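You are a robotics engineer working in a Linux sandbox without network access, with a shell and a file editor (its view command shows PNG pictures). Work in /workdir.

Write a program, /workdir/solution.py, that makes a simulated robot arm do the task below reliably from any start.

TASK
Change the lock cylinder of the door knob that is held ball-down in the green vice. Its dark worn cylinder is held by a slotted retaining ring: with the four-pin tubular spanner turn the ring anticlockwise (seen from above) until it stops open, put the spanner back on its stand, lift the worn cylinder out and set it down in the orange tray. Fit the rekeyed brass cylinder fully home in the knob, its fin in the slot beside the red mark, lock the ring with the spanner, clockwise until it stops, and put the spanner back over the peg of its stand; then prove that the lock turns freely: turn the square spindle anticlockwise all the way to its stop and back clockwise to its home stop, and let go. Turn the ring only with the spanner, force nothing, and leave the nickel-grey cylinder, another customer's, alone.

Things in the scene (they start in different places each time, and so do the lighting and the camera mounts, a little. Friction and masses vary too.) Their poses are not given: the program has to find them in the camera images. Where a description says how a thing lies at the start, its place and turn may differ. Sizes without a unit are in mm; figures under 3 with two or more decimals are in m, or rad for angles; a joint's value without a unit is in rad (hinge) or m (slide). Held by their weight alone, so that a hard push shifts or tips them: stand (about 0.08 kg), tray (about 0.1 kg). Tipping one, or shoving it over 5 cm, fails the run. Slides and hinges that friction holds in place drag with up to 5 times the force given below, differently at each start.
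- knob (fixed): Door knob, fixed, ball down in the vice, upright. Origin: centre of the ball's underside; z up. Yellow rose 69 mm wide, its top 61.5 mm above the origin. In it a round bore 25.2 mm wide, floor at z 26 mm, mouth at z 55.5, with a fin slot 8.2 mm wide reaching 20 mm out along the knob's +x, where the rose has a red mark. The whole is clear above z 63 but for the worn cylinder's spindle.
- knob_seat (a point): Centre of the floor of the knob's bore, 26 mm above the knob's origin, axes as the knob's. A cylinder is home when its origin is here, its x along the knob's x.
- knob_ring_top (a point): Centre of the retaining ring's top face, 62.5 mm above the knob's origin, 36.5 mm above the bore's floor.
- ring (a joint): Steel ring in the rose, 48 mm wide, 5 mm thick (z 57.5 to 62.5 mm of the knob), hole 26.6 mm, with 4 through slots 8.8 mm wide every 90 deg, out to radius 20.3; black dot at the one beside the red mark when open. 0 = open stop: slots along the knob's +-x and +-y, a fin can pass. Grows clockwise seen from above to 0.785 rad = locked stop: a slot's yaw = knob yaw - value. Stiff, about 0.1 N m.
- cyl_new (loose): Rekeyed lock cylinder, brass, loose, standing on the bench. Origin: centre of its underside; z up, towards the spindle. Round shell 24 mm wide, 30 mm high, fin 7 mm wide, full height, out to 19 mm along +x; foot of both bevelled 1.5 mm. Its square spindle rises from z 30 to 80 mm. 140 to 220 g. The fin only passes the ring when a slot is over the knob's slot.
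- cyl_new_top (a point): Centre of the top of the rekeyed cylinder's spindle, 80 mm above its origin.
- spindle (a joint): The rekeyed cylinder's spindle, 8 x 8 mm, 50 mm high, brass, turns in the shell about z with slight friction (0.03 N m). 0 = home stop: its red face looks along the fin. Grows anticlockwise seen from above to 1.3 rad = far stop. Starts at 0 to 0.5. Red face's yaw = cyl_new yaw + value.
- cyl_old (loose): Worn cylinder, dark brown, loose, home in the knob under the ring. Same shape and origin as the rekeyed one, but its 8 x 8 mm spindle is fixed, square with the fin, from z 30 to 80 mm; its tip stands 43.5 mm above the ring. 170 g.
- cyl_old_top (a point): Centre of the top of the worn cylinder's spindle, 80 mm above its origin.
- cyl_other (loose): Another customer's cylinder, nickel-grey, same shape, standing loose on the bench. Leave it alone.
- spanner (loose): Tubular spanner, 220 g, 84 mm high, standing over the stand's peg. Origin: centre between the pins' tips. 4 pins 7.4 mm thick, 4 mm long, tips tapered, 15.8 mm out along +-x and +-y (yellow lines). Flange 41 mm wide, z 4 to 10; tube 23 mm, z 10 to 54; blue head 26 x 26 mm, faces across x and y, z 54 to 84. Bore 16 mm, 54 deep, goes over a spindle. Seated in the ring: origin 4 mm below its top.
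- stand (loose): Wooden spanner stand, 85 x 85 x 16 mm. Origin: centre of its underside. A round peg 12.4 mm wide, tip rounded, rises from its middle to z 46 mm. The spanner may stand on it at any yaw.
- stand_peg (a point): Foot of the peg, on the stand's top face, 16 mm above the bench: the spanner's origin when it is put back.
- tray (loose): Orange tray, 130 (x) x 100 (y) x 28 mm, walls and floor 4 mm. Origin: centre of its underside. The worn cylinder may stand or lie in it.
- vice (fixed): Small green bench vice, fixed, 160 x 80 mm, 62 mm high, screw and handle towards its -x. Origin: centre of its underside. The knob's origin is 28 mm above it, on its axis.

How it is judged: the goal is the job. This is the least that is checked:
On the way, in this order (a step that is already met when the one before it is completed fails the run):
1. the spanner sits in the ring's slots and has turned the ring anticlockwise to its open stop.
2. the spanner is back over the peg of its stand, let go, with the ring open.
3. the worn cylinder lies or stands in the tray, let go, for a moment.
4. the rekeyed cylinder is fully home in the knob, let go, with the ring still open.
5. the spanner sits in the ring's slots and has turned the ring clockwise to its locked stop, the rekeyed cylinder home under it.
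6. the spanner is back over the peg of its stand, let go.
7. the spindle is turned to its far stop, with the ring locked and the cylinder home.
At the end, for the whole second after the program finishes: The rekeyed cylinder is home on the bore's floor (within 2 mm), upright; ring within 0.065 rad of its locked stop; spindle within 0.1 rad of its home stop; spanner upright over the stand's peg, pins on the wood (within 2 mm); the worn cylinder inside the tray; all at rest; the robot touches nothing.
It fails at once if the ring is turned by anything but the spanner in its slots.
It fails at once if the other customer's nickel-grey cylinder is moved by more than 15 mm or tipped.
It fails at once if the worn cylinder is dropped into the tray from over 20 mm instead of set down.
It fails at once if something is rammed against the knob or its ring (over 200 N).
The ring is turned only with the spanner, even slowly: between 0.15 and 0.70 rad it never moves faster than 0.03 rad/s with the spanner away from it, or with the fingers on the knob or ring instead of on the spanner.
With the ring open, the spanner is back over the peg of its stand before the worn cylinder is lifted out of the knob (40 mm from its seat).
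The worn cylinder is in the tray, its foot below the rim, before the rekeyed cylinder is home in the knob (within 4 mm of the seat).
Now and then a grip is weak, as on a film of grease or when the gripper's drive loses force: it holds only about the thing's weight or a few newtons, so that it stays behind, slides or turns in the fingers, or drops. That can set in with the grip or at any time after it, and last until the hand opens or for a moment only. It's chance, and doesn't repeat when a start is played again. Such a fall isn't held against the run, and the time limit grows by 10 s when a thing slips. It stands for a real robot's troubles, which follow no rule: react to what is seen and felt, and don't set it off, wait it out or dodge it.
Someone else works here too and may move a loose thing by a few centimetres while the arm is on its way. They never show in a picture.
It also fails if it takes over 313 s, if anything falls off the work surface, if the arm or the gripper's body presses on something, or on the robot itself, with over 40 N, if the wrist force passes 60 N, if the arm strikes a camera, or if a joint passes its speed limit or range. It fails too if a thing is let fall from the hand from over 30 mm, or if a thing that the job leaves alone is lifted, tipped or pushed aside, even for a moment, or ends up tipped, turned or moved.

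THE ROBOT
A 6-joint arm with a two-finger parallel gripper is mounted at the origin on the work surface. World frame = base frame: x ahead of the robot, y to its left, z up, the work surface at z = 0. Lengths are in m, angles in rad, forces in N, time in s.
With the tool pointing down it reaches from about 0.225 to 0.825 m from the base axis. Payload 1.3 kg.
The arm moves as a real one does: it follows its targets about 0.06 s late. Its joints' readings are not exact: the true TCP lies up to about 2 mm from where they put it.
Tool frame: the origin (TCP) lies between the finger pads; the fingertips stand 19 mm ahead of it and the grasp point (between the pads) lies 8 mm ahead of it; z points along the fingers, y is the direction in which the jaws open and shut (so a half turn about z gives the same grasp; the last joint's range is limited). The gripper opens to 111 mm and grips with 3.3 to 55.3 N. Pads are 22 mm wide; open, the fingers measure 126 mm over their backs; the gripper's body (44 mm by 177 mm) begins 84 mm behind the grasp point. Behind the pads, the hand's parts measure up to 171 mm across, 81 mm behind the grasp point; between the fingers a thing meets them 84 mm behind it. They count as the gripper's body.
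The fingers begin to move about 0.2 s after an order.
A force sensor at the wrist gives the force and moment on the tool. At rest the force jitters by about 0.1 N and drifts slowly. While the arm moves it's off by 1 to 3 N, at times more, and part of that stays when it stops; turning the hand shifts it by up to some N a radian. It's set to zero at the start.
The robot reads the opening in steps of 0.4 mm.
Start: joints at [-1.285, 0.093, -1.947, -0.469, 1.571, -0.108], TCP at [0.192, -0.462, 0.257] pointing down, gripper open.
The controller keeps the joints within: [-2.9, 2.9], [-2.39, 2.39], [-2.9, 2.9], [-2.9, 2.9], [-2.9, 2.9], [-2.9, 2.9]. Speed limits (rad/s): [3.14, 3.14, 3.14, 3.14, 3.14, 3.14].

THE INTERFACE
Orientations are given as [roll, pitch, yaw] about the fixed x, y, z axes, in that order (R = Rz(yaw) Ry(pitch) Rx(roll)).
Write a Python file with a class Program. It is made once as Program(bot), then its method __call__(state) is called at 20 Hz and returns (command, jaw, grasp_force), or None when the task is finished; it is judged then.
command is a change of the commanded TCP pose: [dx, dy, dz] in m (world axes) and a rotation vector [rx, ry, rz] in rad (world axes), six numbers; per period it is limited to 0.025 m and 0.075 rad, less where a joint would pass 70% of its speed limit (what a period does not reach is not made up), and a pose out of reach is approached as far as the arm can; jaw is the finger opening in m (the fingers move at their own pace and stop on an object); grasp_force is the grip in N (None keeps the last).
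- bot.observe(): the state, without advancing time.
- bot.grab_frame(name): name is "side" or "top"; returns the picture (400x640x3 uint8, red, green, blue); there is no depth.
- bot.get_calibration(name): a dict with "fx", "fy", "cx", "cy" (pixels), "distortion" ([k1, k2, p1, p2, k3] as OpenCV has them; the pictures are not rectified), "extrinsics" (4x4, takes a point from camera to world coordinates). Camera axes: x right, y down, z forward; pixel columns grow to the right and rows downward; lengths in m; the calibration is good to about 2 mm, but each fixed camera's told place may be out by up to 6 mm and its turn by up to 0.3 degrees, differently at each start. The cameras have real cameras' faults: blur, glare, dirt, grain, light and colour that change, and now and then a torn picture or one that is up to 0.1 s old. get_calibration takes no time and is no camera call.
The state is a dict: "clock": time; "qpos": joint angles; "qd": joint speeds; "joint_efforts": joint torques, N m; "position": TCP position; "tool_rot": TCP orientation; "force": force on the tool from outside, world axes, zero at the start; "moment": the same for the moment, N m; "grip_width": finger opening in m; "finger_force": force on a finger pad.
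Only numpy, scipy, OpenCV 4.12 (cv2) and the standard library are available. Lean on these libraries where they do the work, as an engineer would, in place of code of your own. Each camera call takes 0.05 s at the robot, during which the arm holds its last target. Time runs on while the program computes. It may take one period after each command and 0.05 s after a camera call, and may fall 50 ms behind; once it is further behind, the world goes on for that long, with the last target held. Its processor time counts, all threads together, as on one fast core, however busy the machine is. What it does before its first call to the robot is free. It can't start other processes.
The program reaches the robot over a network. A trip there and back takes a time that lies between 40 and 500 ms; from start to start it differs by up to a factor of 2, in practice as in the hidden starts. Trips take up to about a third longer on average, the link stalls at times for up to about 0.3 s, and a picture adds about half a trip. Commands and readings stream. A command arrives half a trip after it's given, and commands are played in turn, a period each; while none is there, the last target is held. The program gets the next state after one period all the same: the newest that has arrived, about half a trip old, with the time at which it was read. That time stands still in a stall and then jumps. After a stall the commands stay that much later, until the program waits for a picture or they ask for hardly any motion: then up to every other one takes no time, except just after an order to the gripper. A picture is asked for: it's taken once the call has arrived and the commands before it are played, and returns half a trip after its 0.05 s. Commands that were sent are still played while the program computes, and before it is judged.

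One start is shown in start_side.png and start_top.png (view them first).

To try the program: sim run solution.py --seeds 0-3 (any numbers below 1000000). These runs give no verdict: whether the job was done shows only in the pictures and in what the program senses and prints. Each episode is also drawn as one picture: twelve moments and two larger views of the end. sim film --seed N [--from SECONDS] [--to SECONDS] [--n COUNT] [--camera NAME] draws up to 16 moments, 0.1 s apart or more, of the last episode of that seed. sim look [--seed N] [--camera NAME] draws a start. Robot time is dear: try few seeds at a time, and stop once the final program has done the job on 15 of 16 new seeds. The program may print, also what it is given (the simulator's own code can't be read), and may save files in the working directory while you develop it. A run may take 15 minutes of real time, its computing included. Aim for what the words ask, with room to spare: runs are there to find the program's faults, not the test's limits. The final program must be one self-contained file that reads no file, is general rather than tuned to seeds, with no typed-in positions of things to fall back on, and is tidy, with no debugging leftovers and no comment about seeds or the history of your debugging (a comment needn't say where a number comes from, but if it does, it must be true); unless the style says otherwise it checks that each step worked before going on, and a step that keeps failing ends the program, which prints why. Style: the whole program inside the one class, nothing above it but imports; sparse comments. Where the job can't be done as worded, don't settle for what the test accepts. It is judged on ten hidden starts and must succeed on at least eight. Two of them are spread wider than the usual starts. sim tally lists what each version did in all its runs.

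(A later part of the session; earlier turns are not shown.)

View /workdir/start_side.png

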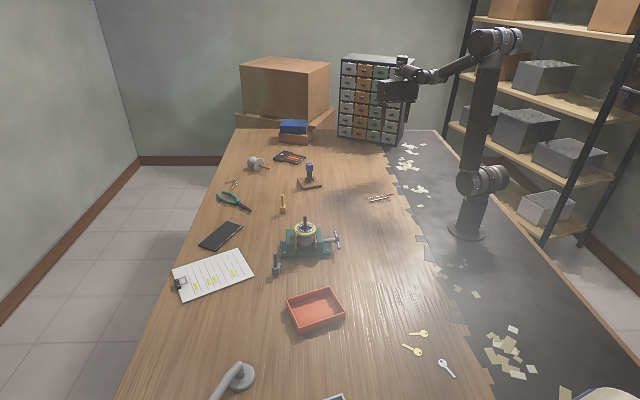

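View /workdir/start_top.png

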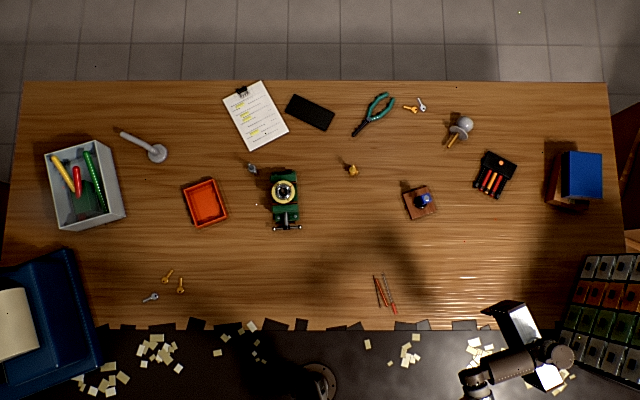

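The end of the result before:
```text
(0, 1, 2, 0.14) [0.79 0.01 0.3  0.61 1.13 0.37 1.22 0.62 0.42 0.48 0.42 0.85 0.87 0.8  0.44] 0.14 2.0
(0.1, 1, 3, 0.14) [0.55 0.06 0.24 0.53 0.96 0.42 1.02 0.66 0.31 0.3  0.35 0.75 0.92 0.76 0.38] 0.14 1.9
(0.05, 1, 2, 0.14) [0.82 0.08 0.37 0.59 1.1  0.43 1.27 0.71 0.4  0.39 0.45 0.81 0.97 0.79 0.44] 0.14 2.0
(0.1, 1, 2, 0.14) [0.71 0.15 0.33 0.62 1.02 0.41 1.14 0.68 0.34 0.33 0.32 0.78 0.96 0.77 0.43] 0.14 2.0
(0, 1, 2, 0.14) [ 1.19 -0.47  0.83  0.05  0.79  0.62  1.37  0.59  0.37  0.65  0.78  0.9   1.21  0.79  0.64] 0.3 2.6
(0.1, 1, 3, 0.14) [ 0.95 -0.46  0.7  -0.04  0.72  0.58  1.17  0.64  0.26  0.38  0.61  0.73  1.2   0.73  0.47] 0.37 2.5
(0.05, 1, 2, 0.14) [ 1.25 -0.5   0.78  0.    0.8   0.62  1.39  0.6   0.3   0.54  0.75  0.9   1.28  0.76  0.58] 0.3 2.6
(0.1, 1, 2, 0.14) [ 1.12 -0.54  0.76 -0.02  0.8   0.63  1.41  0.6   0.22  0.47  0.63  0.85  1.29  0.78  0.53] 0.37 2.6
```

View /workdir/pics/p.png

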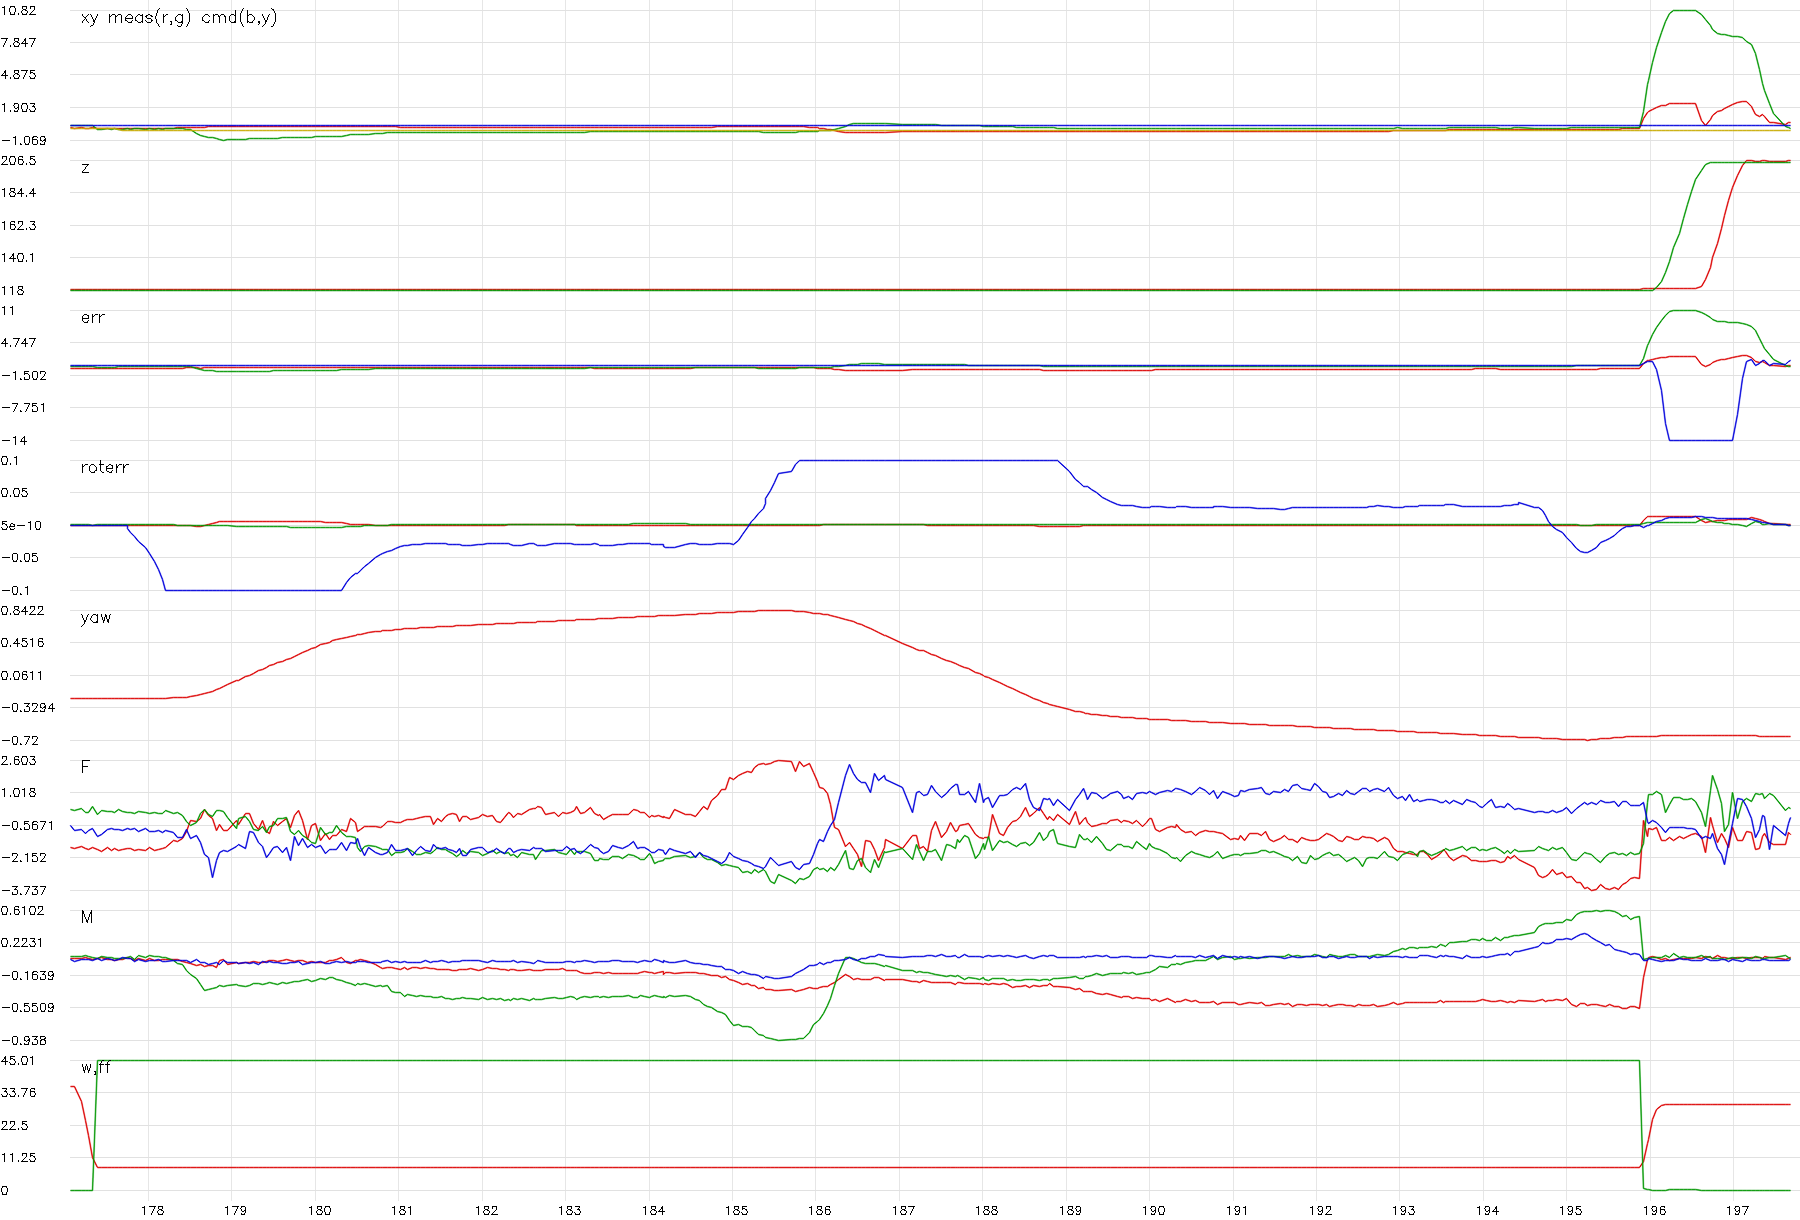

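```bash
cd /workdir; mkdir -p dev/old; mv dev/head.py dev/hand.py dev/vis.py dev/old/; cat > solution.py <<'E'
from collections import deque
from types import SimpleNamespace

import cv2
import numpy as np
from scipy import ndimage, optimize
from scipy.spatial.transform import Rotation


class Program:
    """Changes the lock cylinder: the cameras find things roughly, the hand makes sure by touch."""

    QUARTER = np.pi / 2

    # Heights above the bench.
    SEAT, MOUTH, SEATED, RING_TOP, SPINDLE_TOP = 0.054, 0.0835, 0.0865, 0.0905, 0.134
    STAND_TOP, PEG_TOP, TRAY_FLOOR, CRUISE = 0.016, 0.046, 0.004, 0.21

    # Travel between the stops, and how much further the hand turns at each through play and flex.
    RING_TRAVEL, RING_PLAY = 0.785, 0.065
    SPINDLE_TRAVEL, SPINDLE_PLAY = 1.3, 0.09

    FINGERTIP, WRIST_RANGE = 0.019, 2.86
    FIRM, GENTLE = 45.0, 7.0

    # The square that is gripped: its side, the jaw opening, and the heights of the TCP and of the top
    # above the thing's origin. Lying, it is gripped this far along its axis from the middle of its colour.
    HEAD = SimpleNamespace(side=0.026, opening=0.056, height=0.074, top=0.084, along=0.0)
    SPINDLE = SimpleNamespace(side=0.008, opening=0.038, height=0.064, top=0.08, along=0.037)

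    class Trouble(Exception):
        """A step did not work and may be tried again."""

    def __init__(self, bot):
        cv2.setNumThreads(1)
        self.bot = bot
        self.models = self.build_models()
        self.cams = [self.make_camera(name) for name in ("top", "side")]
        self.target = np.array([0.192, -0.462, 0.257, -1.177, 0.0])  # the arm's start: x, y, z, yaw, pitch
        self.jaw, self.grip_force = 0.111, self.FIRM
        self.readings = deque(maxlen=4)
        self.stale, self.lag = 0, 0.5
        self.zero = np.zeros(2)
        self.held = None
        self.knob = self.knob_sighting = None
        self.knob_yaw = self.slot_yaw = self.spindle_yaw = None
        self.known = {}
        self.job = self.run()

    def __call__(self, state):
        if self.readings and state["clock"] <= self.now:
            self.stale += 1
        else:
            self.stale = 0
            self.readings.append(state)
        if self.held and not self.empty:
            self.held.last_xy = self.position[:2]
            self.held.weakened |= not self.firm
        command = next(self.job, None)
        return None if command is None else (command, self.jaw, self.grip_force)

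    # ---------------------------------------------------------------- the job

    def run(self):
        steps = [
            ("find the knob", self.survey),
            ("feel for the knob", self.feel_knob),
            ("open the ring", lambda: self.turn_ring(+1)),
            ("put the spanner back", self.stow_spanner),
            ("take the worn cylinder out", self.remove_worn),
            ("fit the rekeyed cylinder", self.fit_rekeyed),
            ("lock the ring", lambda: self.turn_ring(-1)),
            ("put the spanner back", self.stow_spanner),
            ("try the lock", self.try_lock),
        ]
        for title, step in steps:
            for _ in range(5):
                try:
                    yield from step()
                    break
                except self.Trouble as trouble:
                    print(f"{self.now:.0f} s, {title}: {trouble}")
            else:
                print(f"Stopped: could not {title}.")
                return
        print(f"Cylinder changed and lock proved after {self.now:.0f} s.")

    def survey(self):
        began = self.now
        self.photograph(3)
        yield from self.pause(0.1)
        trip = ((self.now - began) / 6 - 0.05) / 1.5
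        self.lag = float(np.clip(trip + 0.18, 0.25, 0.85))
        for cam in self.cams:
            cam.first = cam.image
        seen = self.knob_sighting = self.identify("knob")
        if seen.quality < 1:
            raise self.Trouble("the knob is not to be seen")
        self.knob = seen.xy
        self.knob_yaw, self.slot_yaw = self.read_rose(seen.fits)

    def feel_knob(self):
        yaw = self.handy_yaw(self.knob_yaw, self.knob)
        self.knob = yield from self.centre_on("worn", self.knob, self.SEAT, yaw, fixed=True)
        self.correct_cameras(self.knob_sighting, self.knob)
        yield from self.let_go()
        self.known["worn"] = self.pose(self.knob, self.SEAT, self.knob_yaw)
        for name, z in (("spanner", self.STAND_TOP), ("brass", 0.0), ("tray", 0.0)):
            self.remember(name, self.identify(name, z))

    def turn_ring(self, direction):
        """Direction +1 opens the ring, -1 locks it."""
        yield from self.take("spanner")
        yaw = self.handy_yaw(self.slot_yaw, self.knob)
        if not self.at_knob(self.target):
            yield from self.draw_out(self.SPINDLE_TOP + 0.02)
            yield from self.move(self.knob, yaw=yaw)
        yield from self.seat_spanner(yaw)
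        stop = self.knob_yaw - (self.RING_TRAVEL if direction < 0 else 0) + direction * self.RING_PLAY
        ahead = (direction * (stop - self.yaw) + 0.3) % self.QUARTER - 0.3
        stopped, reached = yield from self.turn_to_stop(direction, ahead, 0.25, 0.75)
        self.slot_yaw = reached - direction * self.RING_PLAY
        yield from self.move(yaw=self.slot_yaw)
        if not stopped:
            yield from self.give_up("the ring was not felt to reach its stop")
        if direction > 0:
            self.knob_yaw += 0.6 * self.wrap(self.slot_yaw - self.knob_yaw, self.QUARTER)

    def seat_spanner(self, yaw):
        for attempt, turn in enumerate((0, 0, 0.11, -0.11, 0.22, -0.22, 0.36, -0.36)):
            height = yield from self.tap(yaw + turn, (self.RING_TOP, self.SEATED))
            if height > self.SPINDLE_TOP - 0.01:
                yield from self.stow_spanner()
                raise self.Trouble("the spanner did not pass over the spindle")
            if height < self.SEATED - 0.002 or not self.firm:
                yield from self.give_up("the spanner slides in the fingers")
            if height < self.SEATED + 0.0013:
                return
            if attempt == 0 or height > self.RING_TOP + 0.0015:
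                yield from self.gauge(yaw + 0.6, height + self.RING_TOP - self.SEATED)
        yield from self.give_up("the pins did not find the slots")

    def stow_spanner(self):
        yield from self.take("spanner")
        yield from self.draw_out(self.SPINDLE_TOP + 0.02)
        peg = (yield from self.approach("stand")).xy
        for offset in np.r_[np.zeros((1, 2)), self.disc(0.007, 4)]:
            clear = self.PEG_TOP + (0.035 if self.held.weakened else 0.012)
            yield from self.travel(peg + offset, self.target[3], clear + self.held.hang)
            if (yield from self.set_down(self.STAND_TOP)) < self.PEG_TOP - 0.011:
                break
        yield from self.let_go()
        self.known["spanner"] = self.pose(self.target[:2], self.STAND_TOP, self.target[3])
        if (yield from self.approach("spanner")).z != self.STAND_TOP:
            raise self.Trouble("the spanner is not on its stand")

    def remove_worn(self):
        if not self.held and self.in_tray((yield from self.approach("worn")).xy):
            return
        yield from self.take("worn")
        yield from self.draw_out(self.RING_TOP + 0.035, guided=0.038)
        tray = yield from self.approach("tray")
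        yield from self.travel(tray.xy, self.target[3], 0.045 + self.held.hang)
        height = yield from self.set_down(self.TRAY_FLOOR)
        yield from self.let_go()
        if abs(height - self.TRAY_FLOOR) > 0.002 and not self.in_tray((yield from self.approach("worn")).xy):
            raise self.Trouble("the worn cylinder is not in the tray")

    def fit_rekeyed(self):
        yield from self.take("brass")
        if self.held.rest > self.SEAT + 0.002 or not self.at_knob(self.target):
            yield from self.draw_out(self.RING_TOP + 0.035)
            yaw = self.within_turn(self.knob_yaw + self.held.twist, self.knob)
            yield from self.move(self.knob, yaw=np.clip(yaw, -2.3, 2.3))
            if not (yield from self.insert_cylinder(yaw)):
                yield from self.park()
                raise self.Trouble("the cylinder did not go in")
        self.spindle_yaw = self.yaw
        home = self.firm and abs(self.foot - self.SEAT) < 0.0013
        yield from self.let_go()
        if not home and abs((yield from self.feel_top()) - self.SPINDLE_TOP) > 0.002:
            raise self.Trouble("the cylinder is not home")

    def insert_cylinder(self, middle):
        """Tap for the fin's slot, clockwise, so that the fin's bevel can only nudge the ring against its stop."""
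        levels = np.array([self.RING_TOP, self.MOUTH, self.SEAT])
        scan = list(middle + np.array([0.19, 0.04, -0.11, -0.26, 0.34, -0.41]))
        yaws, slots, gauged = list(scan), None, 0
        while yaws:
            yaw = yaws.pop(0)
            if not self.wrist_allows(yaw):
                self.held.twist = yaw - self.knob_yaw
                continue
            height = yield from self.tap(yaw, levels)
            if height < self.SEAT + 0.01:
                return True
            if not self.firm:
                return False
            if np.abs(levels - 0.0007 - height).min() > 0.0017:
                if gauged == 2:
                    return False
                gauged += 1
                aside = middle - np.copysign(self.QUARTER / 2, middle)
                deepest = self.SEAT if height < self.RING_TOP else self.MOUTH
                yield from self.gauge(aside, height + self.RING_TOP - deepest)
                if self.SEAT + self.held.hang - self.FINGERTIP < self.RING_TOP + 0.004:
                    return False
                yaws.insert(0, yaw)
            elif height < self.MOUTH + 0.002 and slots is None:
                slots = [self.within_turn(yaw - 0.03 + k * self.QUARTER, self.knob) for k in (2, 1, 3)]
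                yaws = [yaw - 0.07] + slots + [yaw + 0.05]
        return False

    def try_lock(self):
        yaw = self.handy_yaw(self.spindle_yaw, self.knob)
        yield from self.reach_for(self.knob, self.SEAT, yaw, self.SPINDLE)
        yield from self.pinch("brass", self.knob, self.SEAT)
        turned = (self.yaw - self.knob_yaw + 0.13) % self.QUARTER - 0.13
        far = self.SPINDLE_TRAVEL + self.SPINDLE_PLAY
        for direction, ahead in ((+1, far - turned), (-1, far + self.SPINDLE_PLAY)):
            stopped, self.spindle_yaw = yield from self.turn_to_stop(direction, ahead, 0.1, 0.25)
            if not stopped:
                yield from self.give_up("the spindle was not felt to reach its stop")
        yield from self.move(yaw=self.spindle_yaw + 0.03)
        yield from self.let_go()
        yield from self.settle()

    # ---------------------------------------------------------------- keeping track of things

    @staticmethod
    def pose(xy, z, yaw):
        """Where a thing was last known to be; z is None when it is not known how it rests."""
        return SimpleNamespace(xy=np.array(xy), z=z, yaw=yaw, lying=False, fits=[])

    def remember(self, name, sighting):
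        if sighting.quality > 1:
            sighting.yaw = self.best_yaw(sighting)
            self.known[name] = sighting
        return sighting.quality > 1

    def at_knob(self, place):
        return np.linalg.norm(place[:2] - self.knob) < 0.012

    def in_tray(self, xy):
        tray = self.known.get("tray")
        return bool(tray) and np.all(np.abs((xy - tray.xy) @ self.spin(tray.yaw)[:2, :2]) < (0.058, 0.043))

    def approach(self, name):
        """Hover over a thing, make sure that it is still there, and return its pose."""
        thing = self.known.get(name)
        if thing and thing.z is None and self.at_knob(thing.xy):
            z = (yield from self.feel_top()) - self.square(name).top
            thing.z = z if z > (self.SEATED if name == "spanner" else self.SEAT) - 0.004 else None
        for _ in range(3):
            placed = thing and thing.z is not None
            if placed:
                if thing.lying or self.at_knob(thing.xy):
                    return thing
                if thing.fits:
                    thing.xy = self.triangulate(thing.fits, thing.z)
                yield from self.move(thing.xy)
                self.photograph()
                yield from self.pause(0.1)
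                yield from self.check_grip()
                seen = self.identify(name, thing.z, thing.xy)
                if seen.quality > 0.7 and np.linalg.norm(seen.xy - thing.xy) < 0.011:
                    return thing
            yield from self.search(name)
            if placed and thing.z == self.known[name].z and np.linalg.norm(self.known[name].xy - thing.xy) < 0.008:
                thing = self.known[name] = thing if name == "stand" else self.known[name]
                yield from self.move(thing.xy)
                return thing
            thing = self.known[name]
        raise self.Trouble(f"the {name} is not where it was seen")

    def search(self, name):
        """Swing the arm out of the way and look: first around the last known place, then everywhere."""
        ways = [(name, 0.0)]
        if name == "spanner":
            ways += [(name, self.STAND_TOP), (name, self.RING_TOP - 0.002)]
        if "lying " + name in self.models:
            ways.append(("lying " + name, 0.0))
        last = self.known.get(name)
        reach = 0.2 if last and last.z is None else 0.08
        for bearing, near in ((max(self.bearing(self.target) - 0.7, -1.3), last and last.xy), (-1.25, None)):
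            yield from self.move(0.45 * self.spin(bearing)[:2, 0], yaw=np.clip(self.target[3], -2, 1))
            self.photograph(2)
            sightings = [self.identify(model, z, near, reach) for model, z in ways]
            if self.remember(name, max(sightings, key=self.plausibility)):
                return
        raise self.Trouble(f"the {name} is not to be seen")

    def plausibility(self, sighting):
        """One camera alone cannot tell height from distance: prefer things that rest on their supports."""
        if sighting.z > self.SEAT:
            return 1.1 * sighting.quality * self.at_knob(sighting.xy)
        if sighting.z == self.STAND_TOP and "stand" in self.known:
            return sighting.quality * (1.1 if np.linalg.norm(sighting.xy - self.known["stand"].xy) < 0.06 else 0.9)
        return sighting.quality * (1.1 if sighting.z else 1)

    # ---------------------------------------------------------------- handling

    def square(self, name):
        return self.HEAD if name == "spanner" else self.SPINDLE

    def take(self, name):
        """Get a thing centred and upright in the hand, from wherever it is."""
        if self.held:
            return
        thing = yield from self.approach(name)
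        if thing.lying:
            yield from self.stand_up(name, thing)
            thing = yield from self.approach(name)
            if thing.lying:
                raise self.Trouble(f"the {name} fell over again")
        # The rekeyed cylinder's spindle is 0 to 0.5 rad ahead of its fin.
        twists = np.arange(4) * self.QUARTER + (0.25 if name == "brass" else 0)
        strain = np.abs(self.wrap(thing.yaw + twists - self.bearing(thing.xy)))
        if name == "brass":
            strain = np.abs(self.wrap(self.knob_yaw + twists - self.bearing(self.knob))) + 9 * (strain > 2.3)
        twist = twists[strain.argmin()]
        yaw = self.within_turn(thing.yaw + twist, thing.xy)
        if abs(thing.z - self.SEAT) < 0.004:
            yield from self.reach_for(self.knob, self.SEAT, yaw, self.SPINDLE)
            yield from self.pinch(name, self.knob, self.SEAT)
        else:
            xy = yield from self.centre_on(name, thing.xy, thing.z, yaw)
            if thing.z == self.STAND_TOP:
                self.correct_cameras(thing, xy)
                self.known["stand"] = self.pose(xy, 0.0, 0.0)
        self.held.twist = twist

    def reach_for(self, xy, z, yaw, square):
        self.jaw = square.opening
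        yield from self.travel(xy, yaw, z + square.top + self.FINGERTIP + 0.008)
        if (yield from self.lower(z + square.height)):
            yield from self.give_up("the fingers met something on the way down")

    def centre_on(self, name, xy, z, yaw, fixed=False):
        """Pinch a square both ways, which centres it in the hand; ends holding it at about yaw."""
        square = self.square(name)
        turn = np.copysign(self.QUARTER, yaw - self.bearing(xy))
        yield from self.reach_for(xy, z, yaw - turn, square)
        xy = yield from self.pinch(name, xy, z, fixed)
        yield from self.open_jaws(square.opening)
        yield from self.move(xy, yaw=self.target[3] + turn)
        yield from self.pause(0.2)
        return (yield from self.pinch(name, xy, z, fixed))

    def pinch(self, name, xy, z, fixed=False):
        """Grip until the pads lie flat and the wrist is not bent aside; returns the corrected xy."""
        square = self.square(name)
        way, last_skew, shift = 1, np.inf, np.inf
        for _ in range(8):
            force = self.GENTLE if fixed and abs(shift) > 0.003 else self.FIRM
            yield from self.close_jaws(force)
            if not square.side - 0.002 < self.width < square.opening - 0.004:
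                break
            rot = Rotation.from_euler("xyz", self.readings[-1]["tool_rot"]).as_matrix()
            body = self.position + rot[:, 2] * (square.height - 0.015)
            shift = (body[:2] - xy) @ rot[:2, 1]
            centred = abs(shift) < 0.0015
            play = 0.0006 * np.sign(shift) if fixed and not centred else 0
            xy = xy + rot[:2, 1] * (shift + play)
            turn = 0
            if force == self.FIRM and self.firm and centred:
                if self.width < square.side + 0.0005:
                    self.held = SimpleNamespace(name=name, side=square.side, hang=self.position[2] - z, rest=z,
                                                twist=0.0, last_xy=xy, weakened=False)
                    yield from self.move(xy)
                    return xy
                skew = np.arcsin(min(self.width / square.side / np.sqrt(2), 1)) - np.pi / 4
                way, last_skew = (-way if skew > last_skew - 0.02 else way), skew
                turn = way * skew if self.wrist_allows(self.target[3] + way * skew) else 0
            yield from self.open_jaws(self.width + 0.012)
            yield from self.move(xy, yaw=self.target[3] + turn)
        if not fixed:
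            self.known[name] = self.pose(xy, None, self.target[3])
        yield from self.give_up(f"the fingers did not get a square grip on the {name}")

    def close_jaws(self, force):
        self.jaw, self.grip_force = 0.0, force
        yield from self.pause(self.lag + 0.3)
        yield from self.until(lambda: np.ptp([r["grip_width"] for r in self.readings]) < 1e-4
                              and (self.firm or self.width < 0.002), 1.0)

    def open_jaws(self, width):
        self.jaw, self.held = width, None
        yield from self.until(lambda: self.width > width - 0.004, 2.0)

    def let_go(self):
        """Open well clear, since a wrist that has pressed springs aside, and rise."""
        if self.held:
            self.known[self.held.name] = self.pose(self.held.last_xy, None, self.target[3] - self.held.twist)
        if self.jaw == 0:
            yield from self.open_jaws(min(0.1, self.width + (0.05 if self.at_knob(self.target) else 0.034)))
        yield from self.move(z=max(self.CRUISE, self.target[2]))
        if abs(self.target[4]) > 0.01:
            yield from self.move(pitch=0.0)

    def give_up(self, reason):
        yield from self.let_go()
        raise self.Trouble(reason)

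    def check_grip(self):
        if self.held and self.empty:
            yield from self.give_up(f"the {self.held.name} slipped out of the fingers")

    def draw_out(self, z, guided=0.012):
        """Lift the held thing's origin to z, gently while it is guided; a failing grip is taken anew."""
        held, start = self.held, self.target[2]
        for _ in range(4):
            while self.firm and self.target[2] < start + guided:
                yield self.advance(z=0.001)
            if self.firm or start - held.hang > held.rest + 0.08:
                break
            yield from self.move(z=start)
            yield from self.open_jaws(held.side + 0.02)
            yield from self.pinch(held.name, self.target[:2], start - held.hang)
            self.held.twist = held.twist
        yield from self.move(z=z + self.held.hang)
        yield from self.pause(self.lag)
        yield from self.check_grip()
        if self.held.weakened:
            yield from self.move(z=self.target[2] + 0.02)

    def set_down(self, *levels):
        """Lower the held thing, creeping past the given levels; returns its height at the touch, or -inf."""
        yield from self.check_grip()
        levels = np.array(levels) + self.held.hang
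        touch = yield from self.lower(levels.min() - 0.003, levels)
        yield from self.check_grip()
        return touch - self.held.hang if touch else -np.inf

    def tap(self, yaw, levels, clear=RING_TOP):
        yield from self.travel(self.knob, yaw, max(self.target[2], clear + 0.004 + self.held.hang))
        return (yield from self.set_down(*levels))

    def gauge(self, yaw, clear):
        """Touch the ring between its slots to learn how far the held thing has slid in the fingers."""
        height = yield from self.tap(yaw, (self.RING_TOP,), max(clear, self.RING_TOP))
        self.held.hang += max(height - self.RING_TOP, -0.006)

    def feel_top(self):
        """Height of what stands in the knob, felt with shut fingers; 0 if nothing does."""
        self.jaw = 0.001
        tops = np.array([self.RING_TOP + 0.084, self.SEATED + 0.084, self.MOUTH + 0.08, self.SPINDLE_TOP])
        yield from self.travel(self.knob, self.target[3], tops[0] + self.FINGERTIP + 0.008)
        touch = yield from self.lower(tops[-1] + self.FINGERTIP - 0.004, tops + self.FINGERTIP)
        yield from self.move(z=self.CRUISE)
        return touch - self.FINGERTIP if touch else 0.0

    def turn_to_stop(self, direction, ahead, rise, most):
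        """Turn to a stop expected about ahead rad away, felt as a rise in torque; returns success and the yaw."""
        start, drags = self.target[3], []
        while True:
            ordered, turned = direction * (self.target[3] - start), direction * (self.yaw - start)
            torque = -direction * self.load()[1]
            if 0.12 < turned < ahead - 0.1:
                drags.append(torque)
            near = turned > ahead - 0.17
            blocked = torque > (min(most, np.median(drags) + rise) if near and len(drags) > 5 else most)
            slipped = abs(self.width - self.held.side) > 0.0014 or not self.firm
            if slipped or blocked or ordered > ahead + 0.3:
                reached = self.yaw
                yield self.advance(yaw=np.clip(reached - self.target[3], -0.04, 0.04) * blocked)
                return blocked and near and not slipped, reached if blocked else self.target[3]
            speed = np.clip(1.5 * (ahead - 0.05 - ordered), 0.05, min(0.45, 0.1 + 3 * ordered))
            yield self.advance(yaw=direction * speed * 0.05 * (self.stale < 2))

    def park(self):
        """Stand the held thing on a free part of the bench."""
        held = self.held
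        yield from self.move(z=self.RING_TOP + 0.06 + held.hang, speed=0.04)
        yield from self.travel(self.free_spot(), 0.0, 0.04 + held.hang)
        yield from self.set_down(0.0)
        yield from self.let_go()
        self.known[held.name].z = 0.0

    def stand_up(self, name, thing):
        """Lay a fallen thing on a free spot, take it with the hand pitched one way, and pitch the other way."""
        square, spot = self.square(name), self.free_spot(thing.xy)
        grip = thing.xy + square.along * self.spin(thing.yaw)[:2, 0]
        yaw = self.bearing(grip) + self.wrap(thing.yaw - self.bearing(grip), np.pi)
        pitch = np.copysign(np.pi / 4, np.cos(thing.yaw - yaw))

        def clasp():
            yield from self.close_jaws(self.FIRM)
            self.held = SimpleNamespace(name=name, side=square.side, hang=self.position[2], rest=0.0,
                                        twist=0.0, last_xy=self.target[:2], weakened=False)
            if not self.firm:
                yield from self.give_up(f"the fingers did not get hold of the fallen {name}")

        self.known[name] = self.pose(thing.xy, None, 0.0)
        self.jaw = square.opening
        yield from self.travel(grip, yaw, self.CRUISE)
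        yield from self.lower(self.FINGERTIP + 0.003, speed=0.03)
        yield from clasp()
        yield from self.move(z=0.17)
        yield from self.travel(spot, self.bearing(spot) + np.copysign(self.QUARTER, yaw), self.held.hang + 0.02)
        yield from self.set_down(0.0)
        yield from self.open_jaws(square.opening + 0.01)
        yield from self.move(z=0.034)
        yield from self.move(spot + 0.008 * np.sin(pitch) * self.spin(self.target[3])[:2, 0], pitch=pitch)
        yield from self.settle()
        yield from self.lower(0.0235, speed=0.01)
        yield from clasp()
        self.held.hang = square.height - 0.004
        yield from self.move(z=self.held.hang + 0.03)
        yield from self.move(pitch=-pitch)
        yield from self.settle()
        yield from self.set_down(0.006, 0.0, -0.006)
        yield from self.let_go()

    # ---------------------------------------------------------------- senses and motion

    @property
    def now(self):
        return self.readings[-1]["clock"]

    @property
    def position(self):
        return self.readings[-1]["position"]

    @property
    def foot(self):
        return self.position[2] - self.held.hang

    @property
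    def yaw(self):
        return self.target[3] + self.wrap(self.readings[-1]["tool_rot"][2] - self.target[3])

    @property
    def width(self):
        return self.readings[-1]["grip_width"]

    @property
    def firm(self):
        return self.readings[-1]["finger_force"] > 0.75 * self.grip_force

    @property
    def empty(self):
        return self.width < self.held.side - 0.004

    def load(self):
        """Upward force and anticlockwise moment on the tool since the last descent began."""
        return np.mean([(r["force"][2], r["moment"][2]) for r in list(self.readings)[-3:]], 0) - self.zero

    @staticmethod
    def wrap(angle, period=2 * np.pi):
        return (angle + period / 2) % period - period / 2

    @staticmethod
    def spin(yaw):
        c, s = np.cos(yaw), np.sin(yaw)
        return np.array([[c, -s, 0], [s, c, 0], [0, 0, 1]])

    @staticmethod
    def bearing(xy):
        return np.arctan2(xy[1], xy[0])

    def within_turn(self, yaw, xy):
        return self.bearing(xy) + self.wrap(yaw - self.bearing(xy))

    def handy_yaw(self, yaw, xy):
        """The yaw, give or take quarter turns, that is nearest the middle of the wrist's range."""
        return self.bearing(xy) + self.wrap(yaw - self.bearing(xy), self.QUARTER)

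    def wrist_allows(self, yaw):
        base = self.readings[-1]["qpos"][0] + self.bearing(self.target) - self.bearing(self.position)
        return abs(base - yaw) < self.WRIST_RANGE

    def advance(self, x=0.0, y=0.0, z=0.0, yaw=0.0, pitch=0.0):
        before = Rotation.from_euler("xyz", [np.pi, self.target[4], self.target[3]])
        self.target = self.target + (x, y, z, yaw, pitch)
        after = Rotation.from_euler("xyz", [np.pi, self.target[4], self.target[3]])
        return np.r_[x, y, z, (after * before.inv()).as_rotvec()]

    def until(self, condition, timeout):
        yield np.zeros(6)
        deadline = self.now + timeout - 0.05
        while self.now < deadline and not condition():
            yield np.zeros(6)

    def pause(self, seconds):
        yield from self.until(lambda: False, seconds)

    def settle(self):
        yield from self.pause(self.lag)
        yield from self.until(lambda: np.ptp([r["qpos"] for r in list(self.readings)[-3:]], axis=0).max() < 8e-4
                              and np.linalg.norm(self.position - self.target[:3]) < 0.002, 1.0)

    def move(self, xy=None, z=None, yaw=None, pitch=None, speed=0.22):
        wanted = [*((None, None) if xy is None else xy), z, yaw, pitch]
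        change = np.array([0 if w is None else w - t for w, t in zip(wanted, self.target)], float)
        distance = np.linalg.norm(change[:3])
        seconds = max(distance / speed, 2.2 * np.sqrt(distance), abs(change[3]) / 0.93, abs(change[4]) / 0.5, 0.2)
        for share in np.diff(np.polyval([-2, 3, 0, 0], np.linspace(0, 1, int(seconds * 20) + 2))):
            yield self.advance(*(share * change))

    def travel(self, xy, yaw, z):
        """Go across at the higher of the present and the final height."""
        if z > self.target[2] + 0.001:
            yield from self.move(z=z, speed=0.03)
        yield from self.move(xy, yaw=yaw)
        if z < self.target[2] - 0.001:
            yield from self.move(z=z)
        yield from self.settle()

    def lower(self, z, expected=(), speed=0.02):
        """Go down to z, creeping where a touch is expected; returns the TCP's height at a touch, or None."""
        def touching():
            return self.load()[0] > 4.0

        self.zero = self.zero + self.load()
        while self.target[2] > z + 1e-6 and not touching():
            creep = any(-0.005 < self.target[2] - level < 0.002 for level in expected)
            step = min((0.005 if creep else speed) * 0.05, self.target[2] - z)
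            yield self.advance(z=-step * (self.stale < 2))
        if not touching():
            yield from self.until(touching, self.lag + (0.3 if len(expected) else 0))
        if not touching():
            return None
        touch = self.position[2]
        yield self.advance(z=np.clip(touch - self.target[2], 0, 0.02))
        yield from self.pause(self.lag)
        return min(touch, self.position[2])

    # ---------------------------------------------------------------- vision

    @staticmethod
    def disc(radius, n=14):
        a = np.arange(n) * 2 * np.pi / n
        return radius * np.c_[np.cos(a), np.sin(a)]

    @staticmethod
    def rect(x0, x1, y0, y1):
        return np.array([[x0, y0], [x1, y0], [x1, y1], [x0, y1]], float)

    def build_models(self):
        """Each thing as upright prisms in mm: outline, bottom, top, material (0 bears the telling colour)."""
        disc, rect, model = self.disc, self.rect, self.make_model
        knob = [(disc(34.5, 24), 84, 89.5, 0), (disc(24, 20), 89.5, 90.5, 1),
                (disc(14), 90.5, 90.6, 2), (disc(4.6, 8), 90.6, 134, 2)]
        cylinder = [(disc(12), 0, 30, 0), (rect(11, 19, -3.5, 3.5), 0, 30, 0),
                    (rect(-4, 4, -4, 4) @ self.spin(0.25)[:2, :2].T, 30, 80, 0)]
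        spanner = [(disc(20.5), 4, 10, 1), (disc(11.5, 10), 10, 54, 1),
                   (rect(-13, 13, -13, 13), 54, 84, 0), (disc(8.5, 10), 84, 84.5, 2)]
        stand = [(rect(-42.5, 42.5, -42.5, 42.5), 0, 16, 0), (disc(6.2, 8), 16, 45, 1)]
        walls = [(-65, 65, -50, -46), (-65, 65, 46, 50), (-65, -61, -46, 46), (61, 65, -46, 46)]
        tray = [(rect(-64, 64, -49, 49), 0, 4, 1)] + [(rect(*w), 0, 28, 0) for w in walls]
        rolled = [cylinder[0], (disc(4.8, 6), 30, 80, 1)]
        models = {
            "knob": model(knob, "yellow", 0.1, 2.0),
            "brass": model(cylinder, "brass", 2 * np.pi, 1.7),
            "worn": model(cylinder, "dark", 2 * np.pi, 1.7),
            "spanner": model(spanner, "blue", self.QUARTER, 3.5),
            "stand": model(stand, "orange", self.QUARTER, 0.9),
            "tray": model(tray, "orange", np.pi, 2.0),
            "lying brass": model(rolled, "brass", 2 * np.pi, 1.7, fallen=(0.0, 15, 12)),
            "lying worn": model(rolled, "dark", 2 * np.pi, 1.7, fallen=(0.0, 15, 12)),
            "lying spanner": model(spanner, "blue", 2 * np.pi, 3.5, fallen=(0.1, 69, 14.5)),
        }
        models["brass"].coloured[-5:] = False
        models["brass"].shading[:, -4] *= np.array([[0.85], [0.3], [0.55]])  # the spindle's red face
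        return models

    def make_model(self, prisms, colour, symmetry, convincing, fallen=None):
        """Fallen gives the axis' slope, the point on it that becomes the origin, and that point's height."""
        faces, normals, layers, materials = [], [], [], []
        for outline, low, high, material in prisms:
            if high - low > 2:
                for a, b in zip(outline, np.roll(outline, -1, 0)):
                    faces.append(np.array([[*a, low], [*b, low], [*b, high], [*a, high]]))
                    normals.append(np.array([b[1] - a[1], a[0] - b[0], 0]) / np.linalg.norm(b - a))
                    layers.append((low + high) / 2)
            for z, up in ((low, -1), (high, 1)) if fallen else ((high, 1),):
                faces.append(np.c_[outline, np.full(len(outline), z)])
                normals.append((0, 0, up))
                layers.append(z)
            materials += [material] * (len(faces) - len(materials))
        rot = np.eye(3)
        if fallen:
            rot = Rotation.from_euler("y", self.QUARTER + fallen[0]).as_matrix()
            faces = [(f - (0, 0, fallen[1])) @ rot.T + (0, 0, fallen[2]) for f in faces]
        normals = np.array(normals) @ rot.T
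        shading = np.zeros((3, len(faces), max(materials) + 1, 4))
        shading[:, np.arange(len(faces)), materials] = np.c_[np.ones(len(faces)), normals]
        return SimpleNamespace(
            points=np.vstack(faces) / 1000, ends=np.cumsum([0] + [len(f) for f in faces]).tolist(),
            centres=np.array([f.mean(0) for f in faces]) / 1000, normals=normals, axis=rot[:, 2],
            layers=np.array(layers), shading=shading.reshape(3, len(faces), -1), coloured=np.array(materials) == 0,
            colour=colour, symmetry=symmetry, convincing=convincing, lying=bool(fallen))

    def make_camera(self, name):
        c = self.bot.get_calibration(name)
        told = np.array(c["extrinsics"], float)
        return SimpleNamespace(name=name, told=told, rot=told[:3, :3], eye=told[:3, 3], marks=[],
                               focal=np.array([c["fx"], c["fy"]]), centre=np.array([c["cx"], c["cy"]]),
                               distortion=np.array(c["distortion"], float), image=None, first=None, tints={})

    def correct_cameras(self, sighting, xy):
        """Shift and turn the cameras so that what they saw lies where the hand felt it."""
        for fit in sighting.fits:
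            cam = fit.cam
            cam.marks.append((np.r_[xy, sighting.z], fit.pixel))
            points, pixels = map(np.array, zip(*cam.marks))

            def misfit(v):
                cam.eye = cam.told[:3, 3] + 0.0035 * v[:3]
                cam.rot = Rotation.from_rotvec(0.003 * v[3:]).as_matrix() @ cam.told[:3, :3]
                return np.r_[(self.project(cam, points) - pixels).ravel() / 0.4, v]

            misfit(optimize.least_squares(misfit, np.zeros(6)).x)

    @staticmethod
    def project(cam, points):
        """As cv2.projectPoints, without its costly Jacobian."""
        p = (np.asarray(points) - cam.eye) @ cam.rot
        x, y = p[..., 0] / p[..., 2], p[..., 1] / p[..., 2]
        k1, k2, p1, p2, k3 = cam.distortion
        r2 = x * x + y * y
        scale = 1 + r2 * (k1 + r2 * (k2 + r2 * k3)) + 2 * p1 * y + 2 * p2 * x
        return np.stack([x * scale + p2 * r2, y * scale + p1 * r2], -1) * cam.focal + cam.centre

    def sample(self, cam, image, points):
        uv = self.project(cam, points).astype(np.float32)
        return cv2.remap(image, uv, None, cv2.INTER_LINEAR, borderMode=cv2.BORDER_REPLICATE)

    def photograph(self, count=1):
        for cam in self.cams:
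            frames = np.array([self.bot.grab_frame(cam.name) for _ in range(count)])
            total = frames.sum(0, dtype=np.float32)
            cam.image = (total - frames.max(0) - frames.min(0)) / (count - 2) if count > 2 else total / count
            cam.tints = {}

    @staticmethod
    def surroundings(image, size=15):
        coarse = cv2.resize(np.clip(image, 0, 255).astype(np.uint8), None, fx=0.25, fy=0.25,
                            interpolation=cv2.INTER_AREA)
        return cv2.resize(cv2.medianBlur(coarse, size).astype(np.float32), image.shape[1::-1])

    def tint(self, cam, colour):
        """How strongly each pixel has a colour; dark means darker than at the start, and not grey."""
        if colour in cam.tints:
            return cam.tints[colour]
        r, g, b = cv2.split(cv2.GaussianBlur(cam.image, (0, 0), 0.7))
        total = r + g + b + 40

        def standing_out(excess, size=15):
            return excess / total - (self.surroundings(128 + 400 * excess / total, size) - 128) / 400

        if colour == "green":
            tint = np.maximum(g - np.maximum(r, b - 10), 0) / total
        elif colour == "blue":
            tint = np.maximum(b - np.maximum(r, g), 0) / total
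        elif colour == "orange":
            tint = standing_out(r + b - 2 * g + 0.3 * (r - b), 25)
        elif colour == "dark":
            then, now = ((a + 10) / (self.surroundings(a) + 10) for a in (cv2.blur(cam.first[..., 0], (3, 3)), r))
            tint = 0.15 * (np.minimum(then, 1) - now - 0.15) * (r > b)
        else:
            tint = standing_out(2 * np.minimum(g, 2 * r - g) - r - b)
        if colour == "brass":
            tint[cv2.dilate(cv2.blur((g - r) / total, (3, 3)), np.ones((5, 5))) > 0.04] = 0
        cam.tints[colour] = np.clip(tint, -0.02, 0.1)
        return cam.tints[colour]

    @staticmethod
    def bench_grid(low=(0.2, -0.6), high=(0.83, 0.6)):
        x, y = np.mgrid[low[0]:high[0]:0.005, low[1]:high[1]:0.005]
        return np.dstack([x, y, 0 * x]), np.hypot(x, y)

    def free_spot(self, ignore=None):
        """The place within easy reach that has the most bare wood around it."""
        grid, radius = self.bench_grid()
        clutter = np.zeros_like(radius)
        for cam in self.cams:
            view = self.sample(cam, cv2.blur(cam.first, (3, 3)), grid)
            wood = self.surroundings(view, 13)
            clutter += np.abs(view - wood).max(2) > 0.3 * wood.max(2)
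        clutter = ndimage.gaussian_filter(clutter, 10)
        for xy in [self.knob] + [thing.xy for thing in self.known.values() if thing.xy is not ignore]:
            clutter += np.exp(-np.sum((grid[..., :2] - xy) ** 2, 2) / 0.1 ** 2)
        clutter[(radius < 0.36) | (radius > 0.62) | (np.abs(grid[..., 1]) > 0.38)] = np.inf
        return grid.reshape(-1, 3)[clutter.argmin(), :2]

    def candidates(self, name, z, near, reach):
        """Places where the colours suit the thing, best first."""
        def ring(radius, height, n=8):
            return np.c_[self.disc(radius, n), np.full(n, height + z)]

        def mean_tint(cam, colour, offsets):
            return np.mean([self.sample(cam, self.tint(cam, colour), grid + p) for p in offsets], 0)

        cylinder = np.r_[ring(0.007, 0.02, 4), ring(0, 0.045, 1), ring(0, 0.07, 1)], ring(0.03, 0.02)
        inside, outside = {
            "knob": (ring(0.055, 0.04, 12), ring(0.02, 0.09)),
            "brass": cylinder,
            "worn": cylinder,
            "spanner": (ring(0.011, 0.075), ring(0.04, 0.075)),
            "stand": (ring(0.03, 0.016), ring(0.075, 0.008)),
            "tray": (ring(0.052, 0.02, 12), ring(0.1, 0.014)),
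        }.get(name, (ring(0.008, 0.017, 6), ring(0.035, 0.015)))
        grid, radius = self.bench_grid() if near is None else self.bench_grid(near - reach, near + reach)
        possible = (radius > 0.25) & (radius < 0.8)
        if name != "knob" and z < self.SEAT:
            possible &= np.linalg.norm(grid[..., :2] - self.knob, axis=2) > 0.05
        if name == "stand" and "tray" in self.known:
            possible &= np.linalg.norm(grid[..., :2] - self.known["tray"].xy, axis=2) > 0.07
        colour = "green" if name == "knob" else self.models[name].colour
        maps = []
        for cam in self.cams:
            score = np.maximum(mean_tint(cam, colour, inside) - mean_tint(cam, colour, outside), 0)
            if name == "knob":
                score = np.sqrt(score * (np.maximum(mean_tint(cam, "yellow", ring(0.029, 0.0895, 12)), 0) + 0.003))
            maps.append(score * possible)
        both = np.sqrt(ndimage.maximum_filter(maps[0], 5) * ndimage.maximum_filter(maps[1], 5))
        found = []
        for score in [sum(maps) + 3 * both] + maps:
            peaks = (score == ndimage.maximum_filter(score, 7)) & (score > max(0.004, 0.3 * score.max()))
            for xy in grid[peaks][np.argsort(-score[peaks])[:2], :2]:
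                if all(np.linalg.norm(xy - other) > 0.018 for other in found):
                    found.append(xy)
        return found

    def draw(self, cam, model, origin, yaw, corner, size, zoom=1):
        """Picture of face numbers, counted from 1."""
        rot = self.spin(yaw)
        uv = self.project(cam, model.points @ rot.T + origin)
        uv = np.round(((uv - corner + 0.5) * zoom - 0.5) * 16).astype(np.int32)
        rays = (cam.eye - origin) @ rot - model.centres
        order = np.lexsort((-np.linalg.norm(rays, axis=1), model.layers * np.sign(rays[0] @ model.axis)))
        canvas = np.zeros((size[1] * zoom, size[0] * zoom), np.uint8)
        for i in order[(rays * model.normals).sum(1)[order] > 0].tolist():
            cv2.fillConvexPoly(canvas, uv[model.ends[i]:model.ends[i + 1]], i + 1, cv2.LINE_8, 4)
        return canvas

    def matcher(self, cam, name, origin, yaws):
        """Function of x, y and yaw: how much of the patch around origin the shaded model explains."""
        model = self.models[name]
        zoom = 2 if model.lying or name in ("tray", "stand") else 4
        uv = self.project(cam, np.vstack([model.points @ self.spin(a).T for a in yaws]) + origin)
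        corner = np.floor(uv.min(0)).astype(int) - 6
        size = np.ceil(uv.max(0)).astype(int) + 7 - corner
        patch = cv2.getRectSubPix(cam.image, tuple(size.tolist()), tuple(corner + (size - 1) / 2))
        area = np.max([self.draw(cam, model, origin, a, corner, size) for a in yaws], 0)
        area = ndimage.binary_dilation(area, iterations=2)
        free = np.ones_like(area)
        if name != "knob" and origin[2] < self.SEAT:
            knob = np.r_[self.knob, 0]
            if np.linalg.norm(knob - cam.eye) < np.linalg.norm(origin - cam.eye) + 0.03:
                free = ~ndimage.binary_dilation(self.draw(cam, self.models["knob"], knob, 0, corner, size))
        bench = (~area & free).astype(np.float32) + 1e-6
        sigma = 0.14 * size.min()
        ground = cv2.GaussianBlur(patch * bench[..., None], (0, 0), sigma)
        ground /= cv2.GaussianBlur(bench, (0, 0), sigma)[..., None]
        used = np.flatnonzero(area & free)
        shadow = 0.1 * ground.mean((0, 1))
        noise = (len(used) + 1) * (4.0 * np.eye(3) + np.outer(shadow, shadow))
        patch, ground = (a.reshape(-1, 3)[used].T.astype(float) for a in (patch, ground))
        faces = len(model.layers) + 1
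        cells = np.kron(np.arange(size.prod()).reshape(size[::-1]), np.ones((zoom, zoom), int)).ravel() * faces
        ridge = np.diag(np.tile([0.001, 1, 1, 1], model.shading.shape[2] // 4))
        bare = np.linalg.det((patch - ground) @ (patch - ground).T + noise)

        def match(pose):
            canvas = self.draw(cam, model, np.array([pose[0], pose[1], origin[2]]), pose[2], corner, size, zoom)
            cover = np.bincount(cells + canvas.ravel(), minlength=size.prod() * faces).reshape(-1, faces)
            cover = cover[used] / zoom ** 2
            basis = cover[:, 1:] @ model.shading
            across = basis.transpose(0, 2, 1)
            rest = patch - cover[:, 0] * ground
            rest -= (basis @ np.linalg.solve(across @ basis + ridge, across @ rest[..., None]))[..., 0]
            return np.log(bare / np.linalg.det(rest @ rest.T + noise))

        return match

    @staticmethod
    def climb(match, start, evaluations):
        steps = np.array([0.003, 0.003, 0.2])
        best = optimize.minimize(lambda v: -match(start + v * steps), np.zeros(3), method="Nelder-Mead", options={
            "initial_simplex": np.r_[np.zeros((1, 3)), np.eye(3)] - 0.25, "maxfev": evaluations,
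            "xatol": 0.05, "fatol": 0.003})
        return start + best.x * steps, -best.fun

    def fit(self, cam, name, xy, z):
        """Best pose near xy in one camera; a quality of 1 is just convincing."""
        model = self.models[name]
        around = np.arange(24) * np.pi / 12
        yaws = around if model.symmetry > 4 else np.arange(12) * model.symmetry / 12
        match = self.matcher(cam, name, np.r_[xy, z], around if model.lying else around[::2])
        pose = max((np.r_[xy, a] for a in (yaws if model.lying else yaws[::3])), key=match)
        depth = 0.006 if cam.name == "side" else 0.003
        pose = max((pose + (0.004 * i, depth * j, 0) for i in (-1, 0, 1) for j in range(-2, 3)), key=match)
        pose, _ = self.climb(match, pose, 25)
        if model.lying:
            yaws = pose[2] + np.array([-0.15, 0, 0.15])
        match = self.matcher(cam, name, np.r_[pose[:2], z], yaws if model.lying else around[::2])
        pose, gain = self.climb(match, max((np.r_[pose[:2], a] for a in yaws), key=match), 50)
        origin = np.r_[pose[:2], z]
        if name not in ("knob", "stand"):
            coloured = np.r_[False, model.coloured][self.draw(cam, model, origin, pose[2], 0, cam.image.shape[1::-1])]
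            gain *= np.clip(self.tint(cam, model.colour)[coloured].sum() / (coloured.sum() + 1) / 0.028, 0, 1)
        return SimpleNamespace(cam=cam, pose=pose, quality=max(gain, 1e-3) / model.convincing, match=match,
                               pixel=self.project(cam, origin))

    def identify(self, name, z=0.0, near=None, reach=0.07):
        """The best sighting of a thing in the current pictures."""
        model, places = self.models[name], self.candidates(name, z, near, reach)
        best = SimpleNamespace(xy=np.zeros(2), z=z, fits=[], quality=0, model=model, lying=model.lying)
        for xy in places[:1] if name == "knob" else places + ([] if near is None else [near]):
            better, worse = sorted((self.fit(cam, name, xy, z) for cam in self.cams), key=lambda f: -f.quality)
            agree = np.linalg.norm(better.pose[:2] - worse.pose[:2]) < (0.012 if worse.cam.marks else 0.035)
            fits = [better, worse] if agree and worse.quality > 0.35 * better.quality else [better]
            quality = sum(f.quality for f in fits)
            if quality > best.quality:
                best.xy, best.fits, best.quality = self.triangulate(fits, z), fits, quality
        return best

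    def triangulate(self, fits, z):
        def misfit(xy):
            return np.ravel([f.quality * (self.project(f.cam, np.r_[xy, z]) - f.pixel) for f in fits])

        return optimize.least_squares(misfit, fits[0].pose[:2]).x

    def best_yaw(self, sighting):
        if sighting.lying:
            return sighting.fits[0].pose[2]
        yaws = np.linspace(0, sighting.model.symmetry, 36, endpoint=False)
        profile = sum(self.yaw_profile(f, yaws) for f in sighting.fits)
        return yaws[ndimage.gaussian_filter1d(profile, 0.8, mode="wrap").argmax()]

    @staticmethod
    def yaw_profile(fit, yaws):
        """Match at each yaw, the position being free to follow."""
        profile, pose = [], fit.pose
        for yaw in yaws:
            pose = max(np.r_[fit.pose[:2], yaw], np.r_[pose[:2], yaw], key=fit.match)
            best = fit.match(pose)
            for step in np.array([[2, 0, 0], [0, 2.5, 0], [0.8, 0, 0], [0, 1, 0]]) / 1000:
                low, high = fit.match(pose - step), fit.match(pose + step)
                trial = pose + step * np.clip((high - low) / max(2 * (2 * best - low - high), 1e-6), -1, 1)
                value = fit.match(trial)
                if value > best:
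                    pose, best = trial, value
            profile.append(best)
        return np.array(profile)

    def read_rose(self, fits):
        """The knob's yaw, from the red mark and the screws square to it, and the yaw of a ring slot."""
        angles = np.radians(np.arange(360))
        mark, slots = np.zeros(360), np.zeros(360)

        def band(fit, inner, outer):
            r, a = np.meshgrid(np.linspace(inner, outer, 6), angles)
            points = np.dstack([fit.pose[0] + r * np.cos(a), fit.pose[1] + r * np.sin(a), 0 * a + 0.09])
            return self.sample(fit.cam, fit.cam.image, points).mean(1)

        for fit in fits:
            oblique = fit.cam.name == "side"
            behind = np.abs(self.wrap(angles - self.bearing(fit.pose[:2] - fit.cam.eye[:2])))
            rose = band(fit, 0.026, 0.031)
            rose = (ndimage.gaussian_filter1d(rose, 2, axis=0, mode="wrap")
                    - ndimage.median_filter(rose, (41, 1), mode="wrap")) / rose.mean()
            rose[oblique & (behind < 0.25)] = 0
            red, dark = rose[:, 0] - 1.1 * rose[:, 1], np.clip(-rose.mean(1), -0.03, 0.15)
            mark += red + 0.2 * (np.roll(dark, 90) + np.roll(dark, -90))
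            steel = band(fit, 0.015, 0.0195).mean(1)
            slots += (1 - steel / steel.mean()) * (0.5 * (behind > 0.5) if oblique else 1)
        return angles[mark.argmax()], np.angle(slots @ np.exp(4j * angles)) / 4
E
python3 - <<'E'
s=open('/workdir/dev/dbg.py').read()
s=s.replace("(s.position[2]-s.hang)*1000","(s.position[2]-(s.held.hang if s.held else 0))*1000").replace("v.z, v.quality,","v.z if v.z is not None else -1, getattr(v,'quality',-1),")
s=s.replace("identify best_yaw pinch close_jaws work_in turn_to_stop lower feel_top stand_up draw_out search set_down","identify best_yaw pinch close_jaws turn_to_stop feel_top stand_up draw_out search set_down gauge park free_spot").replace("' '.join(map(_f, a))","' '.join(map(_f, a)) if n!='best_yaw' else ''")
open('/workdir/dev/dbg.py','w').write(s)
E
cat > dev/tv5.py <<'E'
from tv import *
from multiprocessing import Pool
def job(s):
    p=mk(s);l=lab(s);o='%d knob %.1f %s'%(s,p.ks.quality,np.degrees(p.read_rose(p.ks.fits)).round())
    for k,n,z in((1,'brass',0),(2,'spanner',.016),(3,'tray',0)):
        c=p.identify(n,z);p.remember(n,c);o+=' | %s d%.0f q%s y%.0f'%(n,1e3*np.linalg.norm(c.xy-l[k][:2]),'+'.join('%.1f'%f.quality for f in c.fits),np.degrees(getattr(c,'yaw',0)))
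        if k<3:o+=' lying %.1f'%p.identify('lying '+n).quality
    f=p.free_spot();return o+' free %s %.2f'%(f,min(np.linalg.norm(f-x[:2]) for x in l))
with Pool(4) as P:
    for r in P.imap(job,range(16)): print(r)
E
OMP_NUM_THREADS=1 python3 dev/tv5.py
```

```text
multiprocessing.pool.RemoteTraceback: 
"""
Traceback (most recent call last):
  File "/workdir/dev/tv5.py", line 8, in job
    f=p.free_spot();return o+' free %s %.2f'%(f,min(np.linalg.norm(f-x[:2]) for x in l))
  File "<string>", line 779, in free_spot
cv2.error: OpenCV(4.12.0) /io/opencv/modules/imgproc/src/box_filter.dispatch.cpp:370: error: (-215:Assertion failed) !_src.empty() in function 'boxFilter'

"""

The above exception was the direct cause of the following exception:

Traceback (most recent call last):
  File "/workdir/dev/tv5.py", line 10, in <module>
    for r in P.imap(job,range(16)): print(r)
             ~~~~~~^^^^^^^^^^^^^^^
cv2.error: OpenCV(4.12.0) /io/opencv/modules/imgproc/src/box_filter.dispatch.cpp:370: error: (-215:Assertion failed) !_src.empty() in function 'boxFilter'
```

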